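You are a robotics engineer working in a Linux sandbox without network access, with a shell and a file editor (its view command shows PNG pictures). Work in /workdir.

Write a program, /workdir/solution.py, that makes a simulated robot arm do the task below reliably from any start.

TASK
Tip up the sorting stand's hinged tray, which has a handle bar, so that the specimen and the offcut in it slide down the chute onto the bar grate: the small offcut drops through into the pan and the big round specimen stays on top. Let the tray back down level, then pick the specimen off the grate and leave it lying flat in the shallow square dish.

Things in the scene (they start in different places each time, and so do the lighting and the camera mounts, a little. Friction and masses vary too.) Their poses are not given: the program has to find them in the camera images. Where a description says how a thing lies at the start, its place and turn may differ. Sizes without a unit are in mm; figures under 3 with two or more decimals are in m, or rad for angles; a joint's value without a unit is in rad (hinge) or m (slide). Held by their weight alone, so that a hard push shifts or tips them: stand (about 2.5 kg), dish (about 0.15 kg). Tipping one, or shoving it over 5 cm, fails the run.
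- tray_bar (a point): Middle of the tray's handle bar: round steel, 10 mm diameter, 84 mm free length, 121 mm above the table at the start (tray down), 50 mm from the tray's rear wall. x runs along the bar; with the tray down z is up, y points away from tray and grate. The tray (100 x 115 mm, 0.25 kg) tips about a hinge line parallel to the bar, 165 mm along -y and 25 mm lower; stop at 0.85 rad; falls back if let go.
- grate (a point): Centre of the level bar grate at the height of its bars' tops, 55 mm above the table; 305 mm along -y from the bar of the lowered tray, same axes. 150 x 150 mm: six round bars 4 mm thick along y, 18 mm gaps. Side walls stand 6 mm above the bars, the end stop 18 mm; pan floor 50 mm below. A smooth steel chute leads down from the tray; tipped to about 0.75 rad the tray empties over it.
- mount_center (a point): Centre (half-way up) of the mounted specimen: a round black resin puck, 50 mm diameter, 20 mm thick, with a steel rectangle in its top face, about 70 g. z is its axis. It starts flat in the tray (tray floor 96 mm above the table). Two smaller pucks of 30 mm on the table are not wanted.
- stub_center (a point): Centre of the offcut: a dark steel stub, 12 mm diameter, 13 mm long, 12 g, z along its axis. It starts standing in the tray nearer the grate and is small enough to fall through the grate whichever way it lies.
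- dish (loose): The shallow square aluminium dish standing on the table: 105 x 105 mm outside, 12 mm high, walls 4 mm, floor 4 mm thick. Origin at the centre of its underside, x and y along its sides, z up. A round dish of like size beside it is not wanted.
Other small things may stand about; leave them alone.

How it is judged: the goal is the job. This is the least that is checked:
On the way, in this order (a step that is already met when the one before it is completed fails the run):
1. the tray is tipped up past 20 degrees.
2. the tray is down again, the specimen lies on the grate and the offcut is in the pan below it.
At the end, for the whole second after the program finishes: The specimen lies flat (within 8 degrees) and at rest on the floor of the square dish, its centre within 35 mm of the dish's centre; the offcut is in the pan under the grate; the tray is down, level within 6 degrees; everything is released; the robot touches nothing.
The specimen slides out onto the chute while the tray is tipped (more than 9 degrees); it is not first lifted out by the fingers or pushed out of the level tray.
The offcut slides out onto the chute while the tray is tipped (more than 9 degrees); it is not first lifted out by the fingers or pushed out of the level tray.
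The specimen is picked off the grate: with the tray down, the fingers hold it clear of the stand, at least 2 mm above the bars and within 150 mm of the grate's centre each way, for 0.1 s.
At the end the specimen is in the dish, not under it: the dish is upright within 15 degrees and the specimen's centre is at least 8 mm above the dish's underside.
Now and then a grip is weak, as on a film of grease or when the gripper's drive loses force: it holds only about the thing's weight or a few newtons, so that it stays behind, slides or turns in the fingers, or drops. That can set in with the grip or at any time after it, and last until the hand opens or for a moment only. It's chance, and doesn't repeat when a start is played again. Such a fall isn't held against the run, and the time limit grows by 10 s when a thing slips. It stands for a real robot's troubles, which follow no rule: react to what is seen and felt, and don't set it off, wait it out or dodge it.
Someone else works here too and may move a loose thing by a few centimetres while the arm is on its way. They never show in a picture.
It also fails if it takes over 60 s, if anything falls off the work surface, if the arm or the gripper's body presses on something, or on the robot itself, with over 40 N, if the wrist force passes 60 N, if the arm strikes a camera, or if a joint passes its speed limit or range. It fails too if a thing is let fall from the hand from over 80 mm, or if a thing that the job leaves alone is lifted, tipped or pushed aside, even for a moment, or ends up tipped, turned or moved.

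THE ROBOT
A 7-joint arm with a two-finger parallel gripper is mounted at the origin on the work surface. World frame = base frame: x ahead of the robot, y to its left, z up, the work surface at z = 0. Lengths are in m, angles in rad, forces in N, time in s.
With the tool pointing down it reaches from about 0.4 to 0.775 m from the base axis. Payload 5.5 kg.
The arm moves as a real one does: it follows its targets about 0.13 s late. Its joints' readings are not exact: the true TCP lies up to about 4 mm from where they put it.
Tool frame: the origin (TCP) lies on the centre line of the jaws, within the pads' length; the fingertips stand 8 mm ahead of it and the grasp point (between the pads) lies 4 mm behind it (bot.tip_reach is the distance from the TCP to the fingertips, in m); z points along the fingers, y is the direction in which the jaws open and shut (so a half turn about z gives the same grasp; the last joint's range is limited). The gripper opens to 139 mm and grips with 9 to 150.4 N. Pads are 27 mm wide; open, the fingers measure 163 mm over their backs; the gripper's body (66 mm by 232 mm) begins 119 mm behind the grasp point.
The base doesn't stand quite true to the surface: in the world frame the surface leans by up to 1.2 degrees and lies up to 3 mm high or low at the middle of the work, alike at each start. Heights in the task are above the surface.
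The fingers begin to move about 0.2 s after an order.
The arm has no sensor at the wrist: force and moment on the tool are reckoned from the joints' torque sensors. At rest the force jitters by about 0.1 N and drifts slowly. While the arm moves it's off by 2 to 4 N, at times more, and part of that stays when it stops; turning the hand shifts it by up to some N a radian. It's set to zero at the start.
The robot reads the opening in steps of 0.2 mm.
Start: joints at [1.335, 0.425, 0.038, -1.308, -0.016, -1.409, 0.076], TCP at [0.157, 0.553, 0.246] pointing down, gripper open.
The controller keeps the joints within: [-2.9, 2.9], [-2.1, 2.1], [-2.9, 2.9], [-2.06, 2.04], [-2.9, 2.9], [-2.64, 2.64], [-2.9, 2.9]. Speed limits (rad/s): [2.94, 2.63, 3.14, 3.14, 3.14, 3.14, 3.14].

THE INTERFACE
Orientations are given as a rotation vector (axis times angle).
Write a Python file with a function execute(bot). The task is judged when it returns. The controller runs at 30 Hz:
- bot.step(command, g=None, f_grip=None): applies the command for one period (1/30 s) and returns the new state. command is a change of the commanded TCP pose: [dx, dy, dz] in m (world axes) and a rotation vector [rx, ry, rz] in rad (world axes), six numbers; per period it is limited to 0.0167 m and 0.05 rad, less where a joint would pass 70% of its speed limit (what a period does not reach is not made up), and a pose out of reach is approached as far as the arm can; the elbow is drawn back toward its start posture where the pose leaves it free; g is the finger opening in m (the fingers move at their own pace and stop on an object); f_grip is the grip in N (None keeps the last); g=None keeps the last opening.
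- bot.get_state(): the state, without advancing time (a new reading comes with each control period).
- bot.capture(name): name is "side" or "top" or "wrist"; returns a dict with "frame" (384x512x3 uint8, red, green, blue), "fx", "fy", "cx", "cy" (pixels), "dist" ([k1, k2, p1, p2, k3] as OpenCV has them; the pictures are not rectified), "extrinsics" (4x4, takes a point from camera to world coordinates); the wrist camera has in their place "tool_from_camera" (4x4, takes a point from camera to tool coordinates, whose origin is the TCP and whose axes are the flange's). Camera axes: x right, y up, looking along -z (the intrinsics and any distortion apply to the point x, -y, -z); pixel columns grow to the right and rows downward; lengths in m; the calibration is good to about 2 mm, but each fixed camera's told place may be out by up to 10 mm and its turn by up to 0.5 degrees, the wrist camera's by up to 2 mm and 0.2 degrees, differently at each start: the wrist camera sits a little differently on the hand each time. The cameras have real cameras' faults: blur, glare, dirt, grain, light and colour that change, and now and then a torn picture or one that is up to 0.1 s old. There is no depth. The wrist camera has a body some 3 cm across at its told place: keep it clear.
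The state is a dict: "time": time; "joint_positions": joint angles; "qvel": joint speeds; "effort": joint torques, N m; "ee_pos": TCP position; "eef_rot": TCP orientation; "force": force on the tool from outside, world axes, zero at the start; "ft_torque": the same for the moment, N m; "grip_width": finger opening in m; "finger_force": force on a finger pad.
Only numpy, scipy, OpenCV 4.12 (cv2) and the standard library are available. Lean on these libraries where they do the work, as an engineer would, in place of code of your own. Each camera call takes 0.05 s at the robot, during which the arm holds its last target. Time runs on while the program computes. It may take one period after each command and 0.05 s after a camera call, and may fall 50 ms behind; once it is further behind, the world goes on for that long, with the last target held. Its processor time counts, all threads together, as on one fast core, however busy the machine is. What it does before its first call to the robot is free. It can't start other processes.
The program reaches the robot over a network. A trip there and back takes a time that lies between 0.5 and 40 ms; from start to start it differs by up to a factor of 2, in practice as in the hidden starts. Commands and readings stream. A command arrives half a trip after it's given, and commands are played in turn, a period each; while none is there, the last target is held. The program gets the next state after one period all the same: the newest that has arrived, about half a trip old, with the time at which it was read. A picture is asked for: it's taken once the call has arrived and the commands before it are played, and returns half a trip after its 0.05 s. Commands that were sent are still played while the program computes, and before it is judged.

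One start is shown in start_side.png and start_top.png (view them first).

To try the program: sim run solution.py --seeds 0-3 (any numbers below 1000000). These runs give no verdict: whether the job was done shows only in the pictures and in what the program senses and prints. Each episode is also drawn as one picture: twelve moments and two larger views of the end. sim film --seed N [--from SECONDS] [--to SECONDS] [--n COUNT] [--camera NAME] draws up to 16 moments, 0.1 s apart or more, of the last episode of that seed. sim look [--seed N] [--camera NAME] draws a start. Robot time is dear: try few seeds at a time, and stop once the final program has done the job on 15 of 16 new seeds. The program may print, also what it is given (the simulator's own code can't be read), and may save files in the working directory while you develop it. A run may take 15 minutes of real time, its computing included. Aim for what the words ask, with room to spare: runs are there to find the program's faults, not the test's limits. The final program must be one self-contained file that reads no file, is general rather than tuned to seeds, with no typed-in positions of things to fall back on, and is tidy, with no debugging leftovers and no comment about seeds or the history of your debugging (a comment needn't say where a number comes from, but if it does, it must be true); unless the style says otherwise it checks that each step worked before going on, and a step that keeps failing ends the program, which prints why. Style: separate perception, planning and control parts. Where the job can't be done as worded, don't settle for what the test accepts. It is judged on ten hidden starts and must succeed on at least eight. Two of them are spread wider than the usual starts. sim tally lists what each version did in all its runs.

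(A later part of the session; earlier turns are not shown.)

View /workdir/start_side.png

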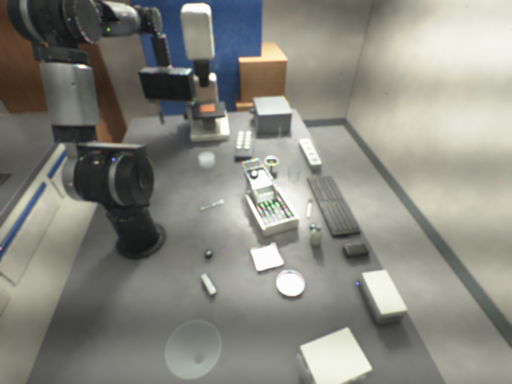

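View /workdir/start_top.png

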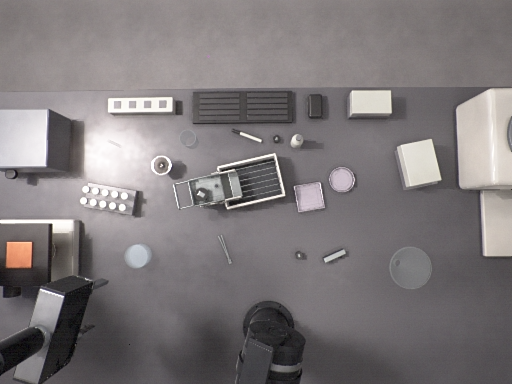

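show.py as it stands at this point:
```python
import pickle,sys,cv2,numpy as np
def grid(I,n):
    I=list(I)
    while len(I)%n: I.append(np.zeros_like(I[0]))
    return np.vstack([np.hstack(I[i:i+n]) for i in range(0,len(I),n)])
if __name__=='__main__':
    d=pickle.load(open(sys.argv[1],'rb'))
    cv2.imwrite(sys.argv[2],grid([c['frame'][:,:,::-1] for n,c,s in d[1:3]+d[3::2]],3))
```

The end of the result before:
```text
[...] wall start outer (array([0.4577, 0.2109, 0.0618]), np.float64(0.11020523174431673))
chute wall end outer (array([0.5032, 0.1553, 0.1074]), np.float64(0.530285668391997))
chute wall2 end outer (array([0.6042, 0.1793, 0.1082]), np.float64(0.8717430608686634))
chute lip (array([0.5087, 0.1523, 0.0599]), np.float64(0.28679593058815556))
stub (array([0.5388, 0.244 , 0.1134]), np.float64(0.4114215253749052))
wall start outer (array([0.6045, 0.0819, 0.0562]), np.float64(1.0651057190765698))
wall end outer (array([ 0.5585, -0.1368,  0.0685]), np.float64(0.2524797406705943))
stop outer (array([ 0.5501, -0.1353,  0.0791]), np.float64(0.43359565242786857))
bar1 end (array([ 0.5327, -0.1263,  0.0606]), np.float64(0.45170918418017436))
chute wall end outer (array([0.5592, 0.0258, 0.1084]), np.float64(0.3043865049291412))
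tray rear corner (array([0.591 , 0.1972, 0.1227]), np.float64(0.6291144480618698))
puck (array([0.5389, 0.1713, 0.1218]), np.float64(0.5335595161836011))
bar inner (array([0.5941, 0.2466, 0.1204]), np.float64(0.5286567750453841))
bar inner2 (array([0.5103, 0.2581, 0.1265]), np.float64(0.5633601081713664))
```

```bash
cd /workdir; cat > perc.py <<'E'
"""Tip the sorting tray, then move the specimen from the grate to the square dish.

Perception fits wire-frame models to the camera pictures, planning turns the
poses found into tool poses, control moves the arm, and the job at the end
strings them together and checks each step.  Lengths are in m unless noted.
"""
from dataclasses import dataclass, replace

import cv2
import numpy as np
from scipy.optimize import least_squares
from scipy.spatial.transform import Rotation

MM = 1e-3
UP = np.array([0.0, 0.0, 1.0])

# The stand's frame: origin on the table under the grate's centre, y toward the handle.
GRATE_Z = 0.055
TRAY_Z = 0.096
HANDLE = np.array([0.0, 0.305, 0.121])
HINGE = np.array([0.0, 0.140, 0.096])
HANDLE_DIAMETER = 0.010
GRATE_BARS_X = np.arange(-2.5, 3.0) * 0.022
PUCK_RADIUS = 0.025
PUCK_HEIGHT = 0.020
DISH_FLOOR_Z = 0.004
DISH_RIM_Z = 0.012


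class Failure(Exception):
    """A step cannot be completed; the message says why."""


@dataclass(frozen=True)
class Pose:
    """Place and orientation of a thing, or of the tool, in the world."""
    pos: np.ndarray
    rot: Rotation

    @staticmethod
    def upright(x, y, z, yaw):
        return Pose(np.array([x, y, z]), Rotation.from_rotvec(UP * yaw))

    @property
    def yaw(self):
        x_axis = self.rot.apply([1.0, 0.0, 0.0])
        return np.arctan2(x_axis[1], x_axis[0])

    def to_world(self, points):
        return np.asarray(points) @ self.rot.as_matrix().T + self.pos

    def to_local(self, points):
        return (np.asarray(points) - self.pos) @ self.rot.as_matrix()

    def moved(self, offset):
        return replace(self, pos=self.pos + offset)


# ---------------------------------------------------------------------------
# Perception
# ---------------------------------------------------------------------------

class View:
    """One picture, its camera model, and a mask of what the hand does not hide."""

    def __init__(self, shot, state, holding=False):
        self.gray = cv2.cvtColor(shot["frame"], cv2.COLOR_RGB2GRAY).astype(np.float32)
        self.K = np.array([[shot["fx"], 0, shot["cx"]], [0, shot["fy"], shot["cy"]], [0, 0, 1.0]])
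        self.dist = np.asarray(shot["dist"], float)
        on_wrist = "tool_from_camera" in shot
        mount = np.asarray(shot["tool_from_camera" if on_wrist else "extrinsics"])
        pos, rot = mount[:3, 3], Rotation.from_matrix(mount[:3, :3] * [1, -1, -1])
        self.mask = np.zeros(self.gray.shape, np.uint8)
        self.mask[2:-2, 2:-2] = 1
        if on_wrist:
            tool = Pose(np.asarray(state["ee_pos"]), Rotation.from_rotvec(state["eef_rot"]))
            self.camera = Pose(tool.to_world(pos), tool.rot * rot)
            self._mask_hand(tool, state["grip_width"] / 2, holding)
        else:
            self.camera = Pose(pos, rot)

    def _mask_hand(self, tool, half_opening, holding):
        inner, outer = half_opening - 0.004, half_opening + 0.018
        boxes = [((-0.038, 0.038), (-0.12, 0.12), (-0.16, -0.120)),
                 ((-0.017, 0.017), (inner, outer), (-0.12, 0.010)),
                 ((-0.017, 0.017), (-outer, -inner), (-0.12, 0.010))]
        if holding:
            boxes.append(((-0.031, 0.031), (-0.028, 0.028), (-0.006, 0.018)))
        for box in boxes:
            corners = np.stack(np.meshgrid(*box), -1).reshape(-1, 3)
            pixels = self.project(tool.to_world(corners)).round().astype(np.int32)
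            cv2.fillConvexPoly(self.mask, cv2.convexHull(pixels), 0)

    def project(self, points):
        """Pixels of world points of shape (..., 3)."""
        local = self.camera.to_local(points)
        if self.dist.any():
            pixels, _ = cv2.projectPoints(local.reshape(-1, 3), np.zeros(3), np.zeros(3), self.K, self.dist)
            return pixels.reshape(local.shape[:-1] + (2,))
        return local[..., :2] / local[..., 2:] @ self.K[:2, :2] + self.K[:2, 2]

    def sample(self, pixels):
        """Grey values at pixels of shape (n, m, 2), and where they are valid."""
        pixels = pixels.astype(np.float32)
        return (cv2.remap(self.gray, pixels, None, cv2.INTER_LINEAR, borderMode=cv2.BORDER_REPLICATE),
                cv2.remap(self.mask, pixels, None, cv2.INTER_NEAREST) > 0)

    def plan(self, frame, z, half_size, cell):
        """The picture laid onto the plane z of a frame: rows along x, columns along y."""
        half = np.round(np.asarray(half_size) / cell).astype(int)
        x, y = np.mgrid[-half[0]:half[0] + 1, -half[1]:half[1] + 1] * cell
        return self.sample(self.project(frame.to_world(np.stack([x, y, np.full_like(x, z)], -1))))

    def flatten(self, points, z):
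        """Where the sight lines to world points cross the level plane z."""
        rays = points - self.camera.pos
        return self.camera.pos + rays * ((z - self.camera.pos[2]) / rays[:, 2:])


class Wireframe:
    """Points along a thing's straight edges, each with the direction of its brighter side."""

    def __init__(self, plane_z, edges, spacing=4.0):
        """edges: (start, end, toward the bright side) in mm; plane_z: height of most of them."""
        self.plane_z = plane_z
        points, along, bright, edge_ids = [], [], [], []
        for i, (start, end, side) in enumerate(edges):
            length = np.linalg.norm(np.subtract(end, start))
            count = int(length / spacing) + 1
            points.append(np.linspace(start, end, count) * MM)
            along += [np.subtract(end, start) / length] * count
            bright += [side] * count
            edge_ids += [i] * count
        self.points = np.vstack(points)
        self.along, self.bright, self.edge_ids = np.array(along), np.array(bright, float), np.array(edge_ids)


def strip_along_y(x, width, y0, y1, z):
    return [((x + s * width / 2, y0, z), (x + s * width / 2, y1, z), (-s, 0, 0)) for s in (-1, 1)]


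def strip_along_x(y, width, x0, x1, z):
    return [((x0, y + s * width / 2, z), (x1, y + s * width / 2, z), (0, -s, 0)) for s in (-1, 1)]


def stand_edges():
    """The stand with its tray down; sizes that the task omits are measured from pictures."""
    edges = strip_along_x(-78, 6, -72, 72, 73)                      # end stop
    edges += strip_along_x(305, 8, -40, 40, 122)                    # handle bar
    edges += strip_along_x(256.5, 3, -44, 44, 121)                  # tray's rear wall
    edges.append(((-44, 75, 56), (44, 75, 56), (0, 1, 0)))          # chute's lip
    for x in GRATE_BARS_X / MM:
        edges += strip_along_y(x, 3.5, -60, 65, 53)
    for s in (-1, 1):
        edges += strip_along_y(79 * s, 8, -72, 138, 61)             # side wall
        edges += strip_along_y(50 * s, 4, 82, 134, 104)             # chute's wall
        edges += strip_along_y(48.5 * s, 3, 150, 250, 121)          # tray's side wall
        edges += strip_along_y(46 * s, 6, 262, 298, 122)            # handle's arm
    return edges


def dish_edges():
    """The outside of the square dish's rim."""
    return [edge for s in (-1, 1) for edge in (
        ((52.5 * s, -50, 12), (52.5 * s, 50, 12), (-s, 0, 0)),
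        ((-50, 52.5 * s, 12), (50, 52.5 * s, 12), (0, -s, 0)))]


STAND = Wireframe(0.060, stand_edges())
DISH = Wireframe(DISH_RIM_Z, dish_edges(), spacing=2.5)


def edge_directions(image, valid):
    """Gradient along rows and columns, scaled so that each clear edge has about unit length."""
    smooth = cv2.GaussianBlur(image, (0, 0), 0.7)
    gradient = np.dstack([cv2.Sobel(smooth, cv2.CV_32F, 0, 1), cv2.Sobel(smooth, cv2.CV_32F, 1, 0)]) / 8
    gradient[~valid] = 0
    size = np.linalg.norm(gradient, axis=2, keepdims=True)
    return gradient / (size + 4.0)


def search(view, model, centre, reach, yaws, cell, count=1):
    """Best upright poses within reach (x, y) of centre, by matching edge directions."""
    middle = model.points.mean(0) * [1, 1, 0]
    radius = int(1.2 * np.linalg.norm((model.points - middle)[:, :2], axis=1).max() / cell) + 2
    steps = np.round(np.asarray(reach) / cell).astype(int)
    image, valid = view.plan(Pose.upright(*centre, 0.0), model.plane_z, (steps + radius) * cell, cell)
    field = edge_directions(image, valid)
    scores = []
    for yaw in yaws:
        pose = Pose.upright(*centre, yaw)
        flat = view.flatten(pose.to_world(model.points - middle), centre[2] + model.plane_z)
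        cells = np.clip(np.round((flat - centre)[:, :2] / cell).astype(int) + radius, 0, 2 * radius)
        template = np.zeros((2 * radius + 1, 2 * radius + 1, 2), np.float32)
        np.add.at(template, tuple(cells.T), pose.rot.apply(model.bright)[:, :2])
        scores.append(cv2.matchTemplate(field, template, cv2.TM_CCORR))
    best, best_yaw = np.max(scores, 0), np.argmax(scores, 0)
    poses = []
    for _ in range(count):
        row, col = np.unravel_index(best.argmax(), best.shape)
        pose = Pose.upright(*(centre + np.r_[(np.array([row, col]) - steps) * cell, 0]), yaws[best_yaw[row, col]])
        poses.append(pose.moved(-pose.rot.apply(middle)))
        cv2.circle(best, (int(col), int(row)), int(0.04 / cell), -1e9, -1)
    return poses


def match_edges(view, model, pose, window):
    """For each model point, the picture's edge within a window (pixels) across the model's edge.

    Returns the edge's pixel, the unit normal, whether the point is in sight, and a weight of 0 to 1.
    """
    pixels = view.project(pose.to_world(model.points))
    tangent = view.project(pose.to_world(model.points + model.along * MM)) - pixels
    normal = tangent[:, ::-1] * [1, -1] / np.linalg.norm(tangent, axis=1, keepdims=True)
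    to_bright = view.project(pose.to_world(model.points + model.bright * MM)) - pixels
    normal *= np.sign(np.sum(normal * to_bright, 1, keepdims=True))
    offsets = np.arange(-window - 1, window + 1.01, 0.25)
    lines = pixels[:, None] + offsets[:, None] * normal[:, None]
    sideways = (normal[:, ::-1] * [1, -1])[:, None]
    profiles, valid = zip(*(view.sample(lines + k * sideways) for k in (-1, 0, 1)))
    profile = np.mean(profiles, 0)
    slope, offsets = (profile[:, 8:] - profile[:, :-8]) / 2, offsets[4:-4]
    peak = np.argmax(slope * (1 - 0.3 * (offsets / window) ** 2), 1)
    strength = np.maximum(slope[np.arange(len(peak)), peak], 0)
    seen = valid[1].all(1)
    weight = strength ** 2 / (strength ** 2 + 4.0 ** 2) * seen * (np.abs(offsets[peak]) < window)
    return pixels + offsets[peak, None] * normal, normal, seen, weight


def refine(views, model, guess, height_sd=0.0, lean_sd=0.0):
    """Robust least-squares fit of a model to the edges near a guessed pose.

    The height and the lean may leave the guess by about height_sd and lean_sd.
    """
    scale = np.array([0.02, 0.02, height_sd, lean_sd, lean_sd, 0.1])

    def pose_of(params):
        change = params * scale
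        return Pose(guess.pos + change[:3], Rotation.from_rotvec(change[3:]) * guess.rot)

    def residuals(params, matches):
        points = pose_of(params).to_world(model.points)
        errors = [np.sum((view.project(points) - pixels) * normal, 1) * weight
                  for view, (pixels, normal, _, weight) in zip(views, matches)]
        return np.concatenate(errors + [params * 0.7])

    params = np.zeros(6)
    for window in (4, 3, 2):
        matches = [match_edges(view, model, pose_of(params), window) for view in views]
        params = least_squares(residuals, params, args=(matches,), loss="soft_l1", f_scale=0.7, max_nfev=5).x
    return pose_of(params)


def support(view, model, pose):
    """Per model edge, the share of its visible length that the picture shows; NaN if hidden."""
    _, _, seen, weight = match_edges(view, model, pose, 1.5)
    visible = np.bincount(model.edge_ids, seen)
    enough = visible > 0.25 * np.bincount(model.edge_ids)
    return np.where(enough, np.bincount(model.edge_ids, weight) / np.maximum(visible, 1), np.nan)
E
cat > t1.py <<'E'
from perc import *
import pickle,time,sys
from show import grid
np.set_printoptions(precision=4,suppress=True,linewidth=170)
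def draw(v,items,k=2,rows=256):
    im=cv2.resize(cv2.cvtColor((v.gray*(0.6+0.4*v.mask)).astype(np.uint8),cv2.COLOR_GRAY2BGR),None,fx=k,fy=k,interpolation=cv2.INTER_CUBIC)
    for m,p in items:
        for u in v.project(p.to_world(m.points)): cv2.circle(im,tuple((((u+.5)*k-.5)*16).astype(int)),10,(0,0,255),-1,cv2.LINE_AA,4)
    return im[:rows*k]
if __name__=='__main__':
  ims=[]
  for f in (1,2,3):
    d=pickle.load(open(f'data/p{f}.pkl','rb')); V=[View(c,s) for n,c,s in d]
    t=time.time()
    P=search(V[0],STAND,np.array([.55,0,0]),(.25,.5),np.radians(np.arange(0,360,4)),.004,3)
    print(time.time()-t)
    for p in P:
        p=refine(V[:1],STAND,p); print(p.pos,p.yaw,np.nanmean(support(V[0],STAND,p)))
    p=refine(V[:1],STAND,P[0]); t=time.time()
    q=search(V[3],STAND,p.to_world(STAND.points.mean(0)*[1,1,0]),(.06,.06),p.yaw+np.radians(np.arange(-6,7,1.5)),.002)[0]
    print('wrist',q.pos,q.yaw,time.time()-t); t=time.time()
    q=refine(V[3:4],STAND,q,.005,0)
    print(q.pos,q.yaw,time.time()-t)
    W=V[3::2]
    q=refine(W,STAND,q,.005,.02);q=refine(W,STAND,q,.005,.02)
    print('all',q.pos,q.rot.as_rotvec(), q.rot.apply(UP))
    for w in W:
        r=refine([w],STAND,q,.005,0);print('  ',r.pos-q.pos,r.yaw-q.yaw,np.nanmean(support(w,STAND,r)))
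    ims+=[draw(V[5],[(STAND,q)],3),draw(V[13],[(STAND,q)],3)]
    pickle.dump(q,open(f'data/q{f}.pk','wb'))
  cv2.imwrite('m1.png',grid([ims[0],ims[3]],1))
E
OMP_NUM_THREADS=1 python3 t1.py
```

View /workdir/m1.png

```text
4.060518741607666
[0.5641 0.1002 0.    ] 0.23145394926913204 0.9170055573237016
[0.5639 0.1018 0.    ] -2.917512352838579 0.49073509948684496
[0.5498 0.1637 0.    ] -2.928086110418395 0.4653374463375878
wrist [0.5721 0.0862 0.    ] 0.23145394926913204 0.3124217987060547
[0.5712 0.0874 0.0002] 0.23368846850895914 0.0675041675567627
all [0.5724 0.0889 0.0046] [ 0.0073 -0.0114  0.2282] [-0.0104 -0.0085  0.9999]
   [-0.0004 -0.0001  0.0006] 0.003936794946500177 0.9247842308589254
   [0.0014 0.0012 0.0017] 0.003296555370676496 0.8482615043450503
   [ 0.0001 -0.      0.0022] 0.0029375169766463483 0.9950781226650015
   [-0.0013 -0.0011  0.0019] 0.003213602582540581 0.9950359782561766
   [-0.0048  0.0005 -0.002 ] 0.00819520492221923 0.9967122944918546
   [0.0004 0.0012 0.0009] 0.004191566527248725 0.9537265158173318
   [ 0.0002 -0.0002  0.0038] 0.00014256449943536587 0.9946173103547559
4.6758551597595215
[ 0.5018 -0.0388  0.    ] -0.20095486877269586 0.9443927701974141
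[ 0.5024 -0.0368  0.    ] 2.9430803455193875 0.595697172359746
[0.5152 0.0246 0.    ] 2.933139521033762 0.5984636352281545
wrist [ 0.4918 -0.0408  0.    ] -0.20095486877269583 0.29700326919555664
[ 0.4929 -0.0429  0.0054] -0.198211101686291 0.03346109390258789
all [ 0.4941 -0.0429  0.0074] [-0.0182 -0.017  -0.2019] [-0.015   0.0198  0.9997]
   [-0.0001 -0.0007 -0.0009] 0.0010323746903693198 0.8308436834885818
   [ 0.0005 -0.0004 -0.0024] 0.002147812795432913 0.9142205958698916
   [ 0.0004  0.0007 -0.0012] 0.0015555513094113183 0.8214589522820015
   [-0.001  -0.0015 -0.0022] 0.001723568110817808 0.8720248699500344
   [-0.0009  0.0028 -0.0004] 0.006714204175357591 0.9077255630828371
   [ 0.0002  0.0009 -0.0018] 0.001809343287911297 0.8003029578913858
   [ 0.0023 -0.0057  0.0086] 0.007698913528120521 0.7460872237644498
2.791806936264038
[ 0.5492 -0.012   0.    ] -0.24189321619736176 0.9416232719395111
[ 0.5497 -0.0102  0.    ] 2.888461878814009 0.5238102882653668
[0.5656 0.0512 0.    ] 2.872070732069589 0.5323810471918777
wrist [ 0.545  -0.0084  0.    ] -0.2157132774174468 0.30513477325439453
[ 0.544  -0.0134  0.0069] -0.23095815220613697 0.03711700439453125
all [ 0.5454 -0.0141  0.0087] [-0.0203 -0.0227 -0.2379] [-0.02    0.0228  0.9995]
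   [-0.0001 -0.0002  0.0001] 0.003421290605569949 0.6773716953885512
   [ 0.0011  0.     -0.0017] 0.0027785188676500705 0.5677499647989905
   [-0.0001 -0.0011 -0.0022] 0.0030828343392698687 0.6178496090992891
   [-0.0011 -0.0025  0.0001] 0.003303055447926334 0.8290475113949197
   [-0.0019  0.0043 -0.0015] 0.005217744708905153 0.675943765456908
   [ 0.0001  0.0001 -0.0029] 0.0003590363298067445 0.6291337978177777
   [-0.     -0.0015 -0.0002] -0.0017392853685340715 0.4923497304550538
```

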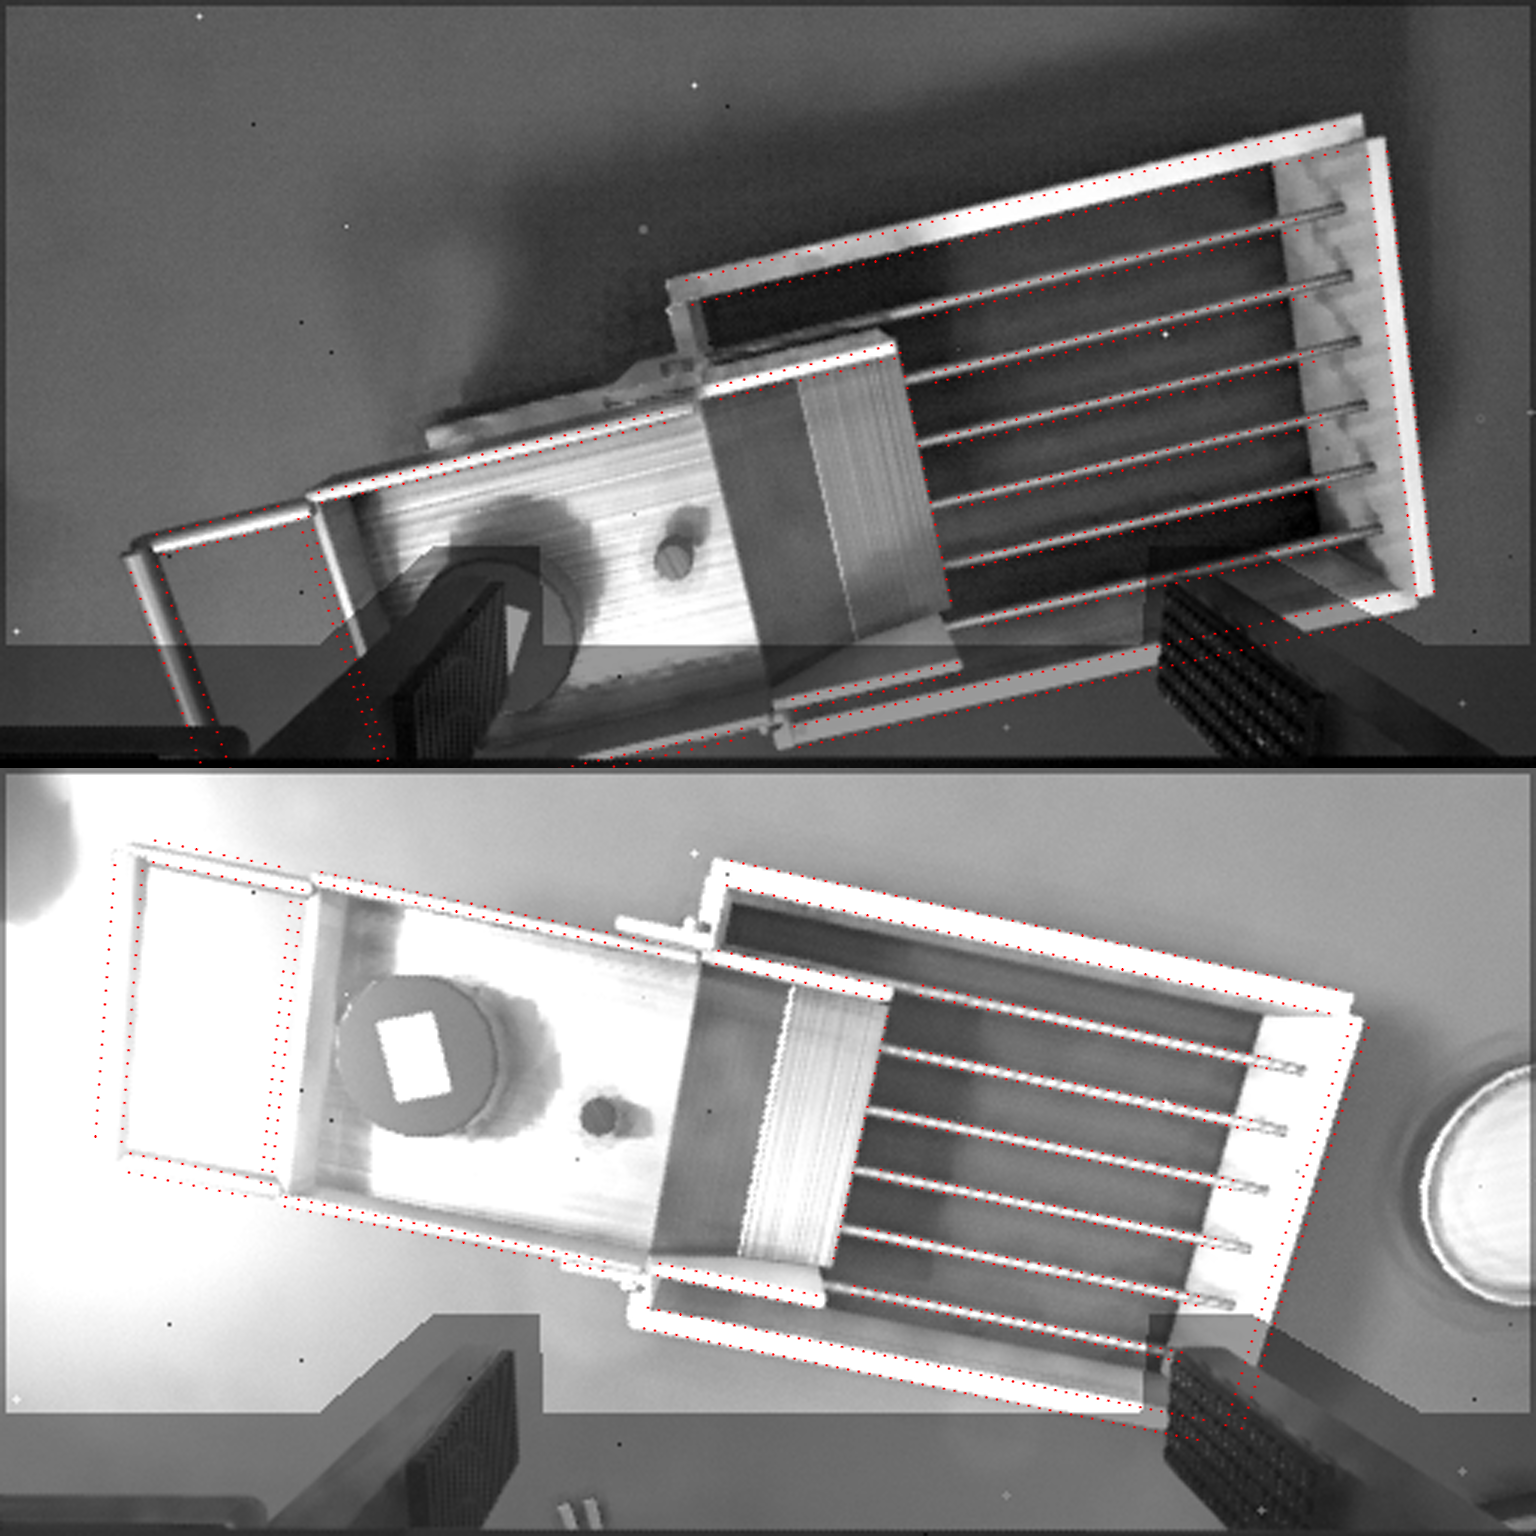

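```bash
cd /workdir; cat > t2.py <<'E'
from perc import *
import perc,pickle
np.set_printoptions(precision=4,suppress=True,linewidth=170)
names='stop_y stop_w stop_z h_w h_y rear_y rear_z lip_y bar_w wall_x wall_w cw_x cw_z tw_x tw_z arm_x arm_w'.split()
p0=np.array([-78,6,73,8,305,253.5,121,75,3.5,79,8,50,104,48.5,121,46,6.])
def model(p):
    d=dict(zip(names,p)); 
    e=strip_along_x(d['stop_y'],d['stop_w'],-72,72,d['stop_z'])+strip_along_x(d['h_y'],d['h_w'],-40,40,122)+strip_along_x(d['rear_y'],3,-44,44,d['rear_z'])
    e.append(((-44,d['lip_y'],56),(44,d['lip_y'],56),(0,1,0)))
    for x in GRATE_BARS_X/MM: e+=strip_along_y(x,d['bar_w'],-60,65,53)
    for s in (-1,1):
        e+=strip_along_y(d['wall_x']*s,d['wall_w'],-72,138,61)+strip_along_y(d['cw_x']*s,4,82,134,d['cw_z'])+strip_along_y(d['tw_x']*s,3,150,250,d['tw_z'])+strip_along_y(d['arm_x']*s,d['arm_w'],262,298,122)
    return Wireframe(.06,e)
V=[];Q=[]
for f in (1,2):
    d=pickle.load(open(f'data/p{f}.pkl','rb'));q=pickle.load(open(f'data/q{f}.pk','rb'))
    for i in (3,5,7,9,13,15):
        v=View(*d[i][1:]);V.append(v);Q.append(Pose.upright(*q.pos,q.yaw))
p=p0.copy();x=np.zeros((len(V),6))
sc=np.array([.005,.005,.005,.02,.02,.02])
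pose=lambda q,x:Pose(q.pos+(x*sc)[:3],Rotation.from_rotvec((x*sc)[3:])*q.rot)
for win in (4,3,2,2):
    m=model(p);M=[match_edges(v,m,pose(q,xx),win) for v,q,xx in zip(V,Q,x)]
    def res(a):
        m=model(a[:len(p)]);X=a[len(p):].reshape(-1,6)
        r=[np.sum((v.project(pose(q,xx).to_world(m.points))-mm[0])*mm[1],1)*mm[3] for v,q,xx,mm in zip(V,Q,X,M)]
        sd=np.full(len(p),2.);sd[4]=.1;sd[2]=.1
        return np.concatenate(r+[(a[:len(p)]-p0)/sd,X.ravel()*.5])
    r=least_squares(res,np.r_[p,x.ravel()],loss='soft_l1',f_scale=.4,max_nfev=8);p=r.x[:len(p)];x=r.x[len(p):].reshape(-1,6)
print(dict(zip(names,p.round(1).tolist())))
for q,xx in zip(Q,x): w=pose(q,xx);print(w.to_world([0,0,.055]),w.to_world(HANDLE),w.rot.apply(UP),round(w.yaw,4))
E
python3 t2.py
```

```text
{'stop_y': -77.8, 'stop_w': 5.8, 'stop_z': 73.0, 'h_w': 6.3, 'h_y': 305.0, 'rear_y': 252.3, 'rear_z': 117.8, 'lip_y': 75.0, 'bar_w': 2.6, 'wall_x': 79.0, 'wall_w': 8.3, 'cw_x': 49.8, 'cw_z': 105.6, 'tw_x': 47.6, 'tw_z': 119.2, 'arm_x': 44.4, 'arm_w': 3.3}
[0.5715 0.0882 0.0608] [0.5012 0.3847 0.128 ] [-0.0119 -0.0068  0.9999] 0.2299
[0.5733 0.0894 0.0613] [0.5033 0.3857 0.1297] [-0.0068 -0.0096  0.9999] 0.23
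[0.5719 0.0882 0.0618] [0.5019 0.3846 0.1297] [-0.0054 -0.0075  1.    ] 0.2306
[0.5706 0.0867 0.0623] [0.5    0.3838 0.1268] [-0.0117  0.0022  0.9999] 0.231
[0.5721 0.0894 0.0615] [0.5006 0.386  0.1272] [-0.0207 -0.0041  0.9998] 0.2321
[0.5716 0.0879 0.062 ] [0.5037 0.3838 0.1341] [ 0.0112 -0.0182  0.9998] 0.2274
[ 0.4929 -0.043   0.0609] [0.5536 0.2559 0.1269] [-0.0044  0.0011  1.    ] -0.2013
[ 0.4937 -0.0419  0.0603] [0.5541 0.2574 0.1246] [-0.0063  0.0068  1.    ] -0.2007
[ 0.493  -0.0426  0.0602] [0.5539 0.256  0.1276] [-0.0005 -0.0045  1.    ] -0.2011
[ 0.492  -0.0437  0.0602] [0.5528 0.2554 0.1251] [0.0055 0.0028 1.    ] -0.1996
[ 0.4933 -0.0418  0.0598] [0.5531 0.257  0.1268] [-0.0136 -0.0006  0.9999] -0.2003
[ 0.4937 -0.0449  0.0667] [0.5555 0.254  0.1314] [ 0.0238 -0.0005  0.9997] -0.1991
```

```bash
cd /workdir; python3 - <<'E'
s=open('perc.py').read()
s=s.replace("from scipy.optimize","from scipy import fft\nfrom scipy.optimize")
s=s.replace("((-0.038, 0.038), (-0.12, 0.12), (-0.16, -0.120))","((-0.030, 0.030), (-0.12, 0.12), (-0.16, -0.123))")
s=s.replace("strip_along_x(305, 8, -40","strip_along_x(305, 7, -40").replace("strip_along_x(256.5, 3, -44, 44, 121)  ","strip_along_x(252.5, 3, -44, 44, 118)  ")
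s=s.replace("strip_along_y(x, 3.5,","strip_along_y(x, 3,").replace("82, 134, 104)","82, 134, 105.5)").replace("strip_along_y(48.5 * s, 3, 150, 250, 121)","strip_along_y(47.5 * s, 3, 150, 246, 119)").replace("strip_along_y(46 * s, 6, 262, 298, 122)","strip_along_y(44.5 * s, 4, 260, 298, 122)")
a=s.index("def edge_directions");b=s.index("def match_edges")
s=s[:a]+'''def edge_directions(image, valid):
    """Gradient as rows + i * columns, scaled so that each clear edge has about unit length."""
    smooth = cv2.GaussianBlur(image, (0, 0), 0.7)
    gradient = (cv2.Sobel(smooth, cv2.CV_32F, 0, 1) + 1j * cv2.Sobel(smooth, cv2.CV_32F, 1, 0)) / 8 * valid
    return (gradient / (np.abs(gradient) + 4.0)).astype(np.complex64)


def search(view, model, centre, reach, yaws, cell, count=1):
    """The best upright poses with the model's middle within reach (x, y) of centre."""
    radius = int(1.2 * np.linalg.norm((model.points - model.middle)[:, :2], axis=1).max() / cell) + 2
    steps = np.round(np.asarray(reach) / cell).astype(int)
    image, valid = view.plan(Pose.upright(*centre, 0.0), model.plane_z, (steps + radius) * cell, cell)
    shape = [fft.next_fast_len(n) for n in image.shape]
    spectrum = fft.fft2(edge_directions(image, valid), shape)
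    scores = []
    for yaw in yaws:
        pose = Pose.upright(*centre, yaw)
        flat = view.flatten(pose.to_world(model.points - model.middle), centre[2] + model.plane_z)
        cells = np.clip(np.round((flat - centre)[:, :2] / cell).astype(int) + radius, 0, 2 * radius)
        template = np.zeros(shape, np.complex64)
        np.add.at(template, tuple(cells.T), pose.rot.apply(model.bright) @ [1, 1j, 0])
        scores.append(fft.ifft2(spectrum * fft.fft2(template).conj()).real[:2 * steps[0] + 1, :2 * steps[1] + 1])
    best, best_yaw = np.max(scores, 0), np.argmax(scores, 0)
    poses = []
    for _ in range(count):
        row, col = np.unravel_index(best.argmax(), best.shape)
        pose = Pose.upright(*(centre + np.r_[(np.array([row, col]) - steps) * cell, 0]), yaws[best_yaw[row, col]])
        poses.append(pose.moved(-pose.rot.apply(model.middle)))
        cv2.circle(best, (int(col), int(row)), int(0.04 / cell), -1e9, -1)
    return poses


'''+s[b:]
s=s.replace("        self.along, self.bright,","        self.middle = (self.points.min(0) + self.points.max(0)) / 2 * [1, 1, 0]\n        self.along, self.bright,")
s=s.replace('''        if self.dist.any():
            pixels, _ = cv2.projectPoints(local.reshape(-1, 3), np.zeros(3), np.zeros(3), self.K, self.dist)
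            return pixels.reshape(local.shape[:-1] + (2,))
''','')
s=s.replace('''        self.dist = np.asarray(shot["dist"], float)
''','''        if np.any(shot["dist"]):
            self.gray = cv2.undistort(self.gray, self.K, np.asarray(shot["dist"], float))
''').replace('One picture, its','One rectified picture, its')
open('perc.py','w').write(s)
E
cat > ctl.py <<'E'


# ---------------------------------------------------------------------------
# Control
# ---------------------------------------------------------------------------

RATE = 30


def ease(seconds):
    """Progress from 0 to 1 for each period of a motion that starts and ends at rest."""
    steps = max(int(seconds * RATE), 2)
    return (1 - np.cos(np.pi * np.arange(1, steps + 1) / steps)) / 2


class Arm:
    """Tool motions, the gripper and the cameras."""

    def __init__(self, bot):
        self.bot = bot
        self.state = bot.get_state()
        self.target = self.pose

    @property
    def pose(self):
        return Pose(np.array(self.state["ee_pos"]), Rotation.from_rotvec(self.state["eef_rot"]))

    @property
    def width(self):
        return self.state["grip_width"]

    @property
    def force(self):
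        return np.array(self.state["force"])

    def step(self, pose, opening=None, grip=None):
        command = np.r_[pose.pos - self.target.pos, (pose.rot * self.target.rot.inv()).as_rotvec()]
        self.state = self.bot.step(command, opening, grip)
        self.target = pose

    def wait(self, seconds):
        for _ in range(round(seconds * RATE)):
            self.step(self.target)

    def follow(self, path, stop=None):
        """Send one pose per period; False if stop() ended the motion early."""
        for pose in path:
            self.step(pose)
            if stop and stop():
                return False
        return True

    def move(self, goal, speed=0.4, stop=None):
        """Straight motion at a top speed in m/s."""
        start = self.target
        shift, turn = goal.pos - start.pos, (goal.rot * start.rot.inv()).as_rotvec()
        distance = np.linalg.norm(shift)
        seconds = max(np.pi / 2 * max(distance / speed, np.linalg.norm(turn) / 1.3), 2.2 * np.sqrt(distance))
        return self.follow((Pose(start.pos + u * shift, Rotation.from_rotvec(u * turn) * start.rot)
                            for u in ease(seconds)), stop)

    def settle(self):
        """Wait until the arm is still, for sharp pictures that match the pose read."""
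        self.wait(0.2)
        for _ in range(RATE):
            if np.abs(self.state["qvel"]).max() < 0.01:
                break
            self.step(self.target)
        self.wait(0.1)

    def set_fingers(self, opening, grip=None):
        self.step(self.target, opening, grip)

    def wait_for_fingers(self):
        self.wait(0.3)
        widths = []
        while len(widths) < 2 * RATE and (len(widths) < 5 or np.ptp(widths[-5:]) > 0.0005):
            self.step(self.target)
            widths.append(self.width)

    def look(self, camera="wrist", holding=False):
        shot = self.bot.capture(camera)
        self.state = self.bot.get_state()
        return View(shot, self.state, holding)
E
cat > rec.py <<'E'

import pickle as _pk, os as _os, time as _tm
_execute=execute
class _Rec:
    def __init__(s,b): s.b=b; s.shots=[]; s.log=[]; s.tip_reach=b.tip_reach
    def get_state(s): return s.b.get_state()
    def step(s,c,g=None,f=None):
        r=s.b.step(c,g,f); s.log.append((np.array(c),g,f,r)); return r
    def capture(s,n):
        c=s.b.capture(n); s.shots.append((n,c,s.b.get_state())); return c
def execute(bot):
    np.set_printoptions(precision=4,suppress=True,linewidth=170)
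    r=_Rec(bot)
    try: _execute(r)
    finally:
        tag='%d_%d'%(_tm.time()%100000,r.shots[0][1]['frame'].sum()%1000)
        _pk.dump((r.shots,r.log),open(f'data/r{tag}.pkl','wb')); print('rec',tag)
E
cat > job0.py <<'E'

def down(point,yaw): return Pose(np.array(point),Rotation.from_rotvec(UP*yaw)*Rotation.from_rotvec([np.pi,0,0]))
def cam_over(point,yaw,z):
    p=down([point[0],point[1],z],yaw); return p.moved(p.rot.apply([-0.068,0.0176,0]))
def execute(bot):
    arm=Arm(bot); top=arm.look('top'); arm.look('side')
    p=search(top,STAND,np.array([.55,.1,0]),(.2,.35),np.radians(np.arange(0,360,4)),.004)[0]
    p=refine([top],STAND,p)
    arm.move(cam_over(p.to_world(STAND.middle),p.yaw,.29)); arm.settle()
    v=arm.look()
    q=search(v,STAND,p.to_world(STAND.middle),(.06,.06),p.yaw+np.radians(np.arange(-6,7,1.5)),.002)[0]
    q=refine([v],STAND,q,.005);q=refine([v],STAND,q,.005,.003); print(arm.state['time'],p.pos,q.pos,q.yaw,np.nanmean(support(v,STAND,q)))
    g=down(q.to_world(HANDLE)-UP*.004,q.yaw)
    arm.set_fingers(.045)
    arm.move(g.moved(UP*.05)); arm.settle(); v=arm.look(); r=refine([v],STAND,q,.003); print(r.to_world(HANDLE)-q.to_world(HANDLE),arm.pose.pos-arm.target.pos)
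    arm.move(g,.08); arm.settle(); arm.look(); print(arm.force)
    arm.set_fingers(0,20); arm.wait_for_fingers(); print(arm.width,arm.force); arm.look()
    def at(a): return g.moved(q.to_world(HINGE+Rotation.from_rotvec([a,0,0]).apply(HANDLE-HINGE))-q.to_world(HANDLE))
    arm.follow(at(.77*u) for u in ease(3.5)); arm.wait(.8); arm.look(); arm.look('side'); print(arm.width,arm.force)
    arm.follow(at(.77*(1-u)) for u in ease(2.2)); arm.wait(.3); print(arm.width,arm.force)
    arm.set_fingers(.045); arm.wait_for_fingers()
    arm.move(g.moved(UP*.06))
    arm.set_fingers(.139)
    arm.move(cam_over(q.to_world(STAND.middle),q.yaw,.29)); arm.settle(); arm.look()
    arm.move(cam_over(q.pos,q.yaw,.2)); arm.settle(); arm.look()
    arm.set_fingers(.08)
    arm.move(down(q.to_world([0,-.03,.14]),q.yaw-np.pi/2)); arm.settle(); arm.look()
E
cat perc.py ctl.py job0.py rec.py > dev.py; sim run dev.py --seeds 0-3
```

```text
seed 0: ran (25.02 s, 0.45 s of it while the program computed)
  peaks (forces smoothed over 0.04 s; joint_speed as a share of its limit): {'wrist_N': 17.37, 'joint_speed': 0.37}
  printed:
    4.1083 [ 0.5494 -0.0113  0.    ] [ 0.5453 -0.0124  0.0071] -0.23485555609043954 0.6074054855634915
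    [ 0.0011 -0.0009 -0.0048] [0.0001 0.0003 0.0003]
    [ 4.0872 -5.498   0.5684]
    0.0095 [ 4.1459 -8.1374 -0.7626]
    0.0095 [3.2474 0.5742 4.0715]
    0.0095 [ -1.3215 -11.3807  16.155 ]
    rec 16948_913
seed 1: ran (25.07 s, 0.48 s of it while the program computed)
  peaks (forces smoothed over 0.04 s; joint_speed as a share of its limit): {'wrist_N': 19.06, 'joint_speed': 0.39}
  printed:
    3.8417 [0.5639 0.101  0.    ] [0.5734 0.0899 0.0062] 0.23175267910466388 0.9835390516595581
    [0.0028 0.002  0.0001] [0.0002 0.0003 0.0003]
    [-3.0773  0.1222  1.9227]
    0.0095 [-2.9315 -2.363   0.0547]
    0.0095 [-2.255   3.2517  1.8099]
    0.0095 [-3.9222 -6.7729 18.1842]
    rec 16949_342
seed 2: ran (25.89 s, 0.41 s of it while the program computed)
  peaks (forces smoothed over 0.04 s; joint_speed as a share of its limit): {'wrist_N': 10.2, 'joint_speed': 0.38}
  printed:
    4.0667 [ 0.502  -0.0378  0.    ] [ 0.494  -0.0412  0.0045] -0.20019500361660433 0.8863757661791105
    [ 0.0016  0.0007 -0.0025] [0.0002 0.0003 0.0003]
    [-1.7952 -1.8866 -0.0795]
    0.0095 [-2.1709 -2.3453  0.1295]
    0.0095 [-1.114   4.3623  3.7566]
    0.0095 [-4.0973 -5.546   9.1021]
    rec 16949_345
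seed 3: ran (25.3 s, 0.36 s of it while the program computed)
  peaks (forces smoothed over 0.04 s; joint_speed as a share of its limit): {'wrist_N': 15.12, 'joint_speed': 0.38}; upsets: ['dish was moved 25 mm at 19.5 s']
  printed:
    3.8417 [0.5331 0.0228 0.    ] [0.5349 0.0292 0.0063] 0.04517802317908424 0.9453921634922084
    [0.0021 0.0021 0.0041] [0.0002 0.0003 0.0003]
    [-0.2882 -2.384  -1.401 ]
    0.0095 [ 0.6399 -4.3431 -2.233 ]
    0.0095 [-3.5323  3.4585  0.2201]
    0.0095 [-1.4808 -6.8749 13.3839]
    rec 16949_192
seed 0 drawn, picture: /workdir/pics/film_8_0.png
seed 1 drawn, picture: /workdir/pics/film_8_1.png
seed 2 drawn, picture: /workdir/pics/film_8_2.png
seed 3 drawn, picture: /workdir/pics/film_8_3.png
4 run
```

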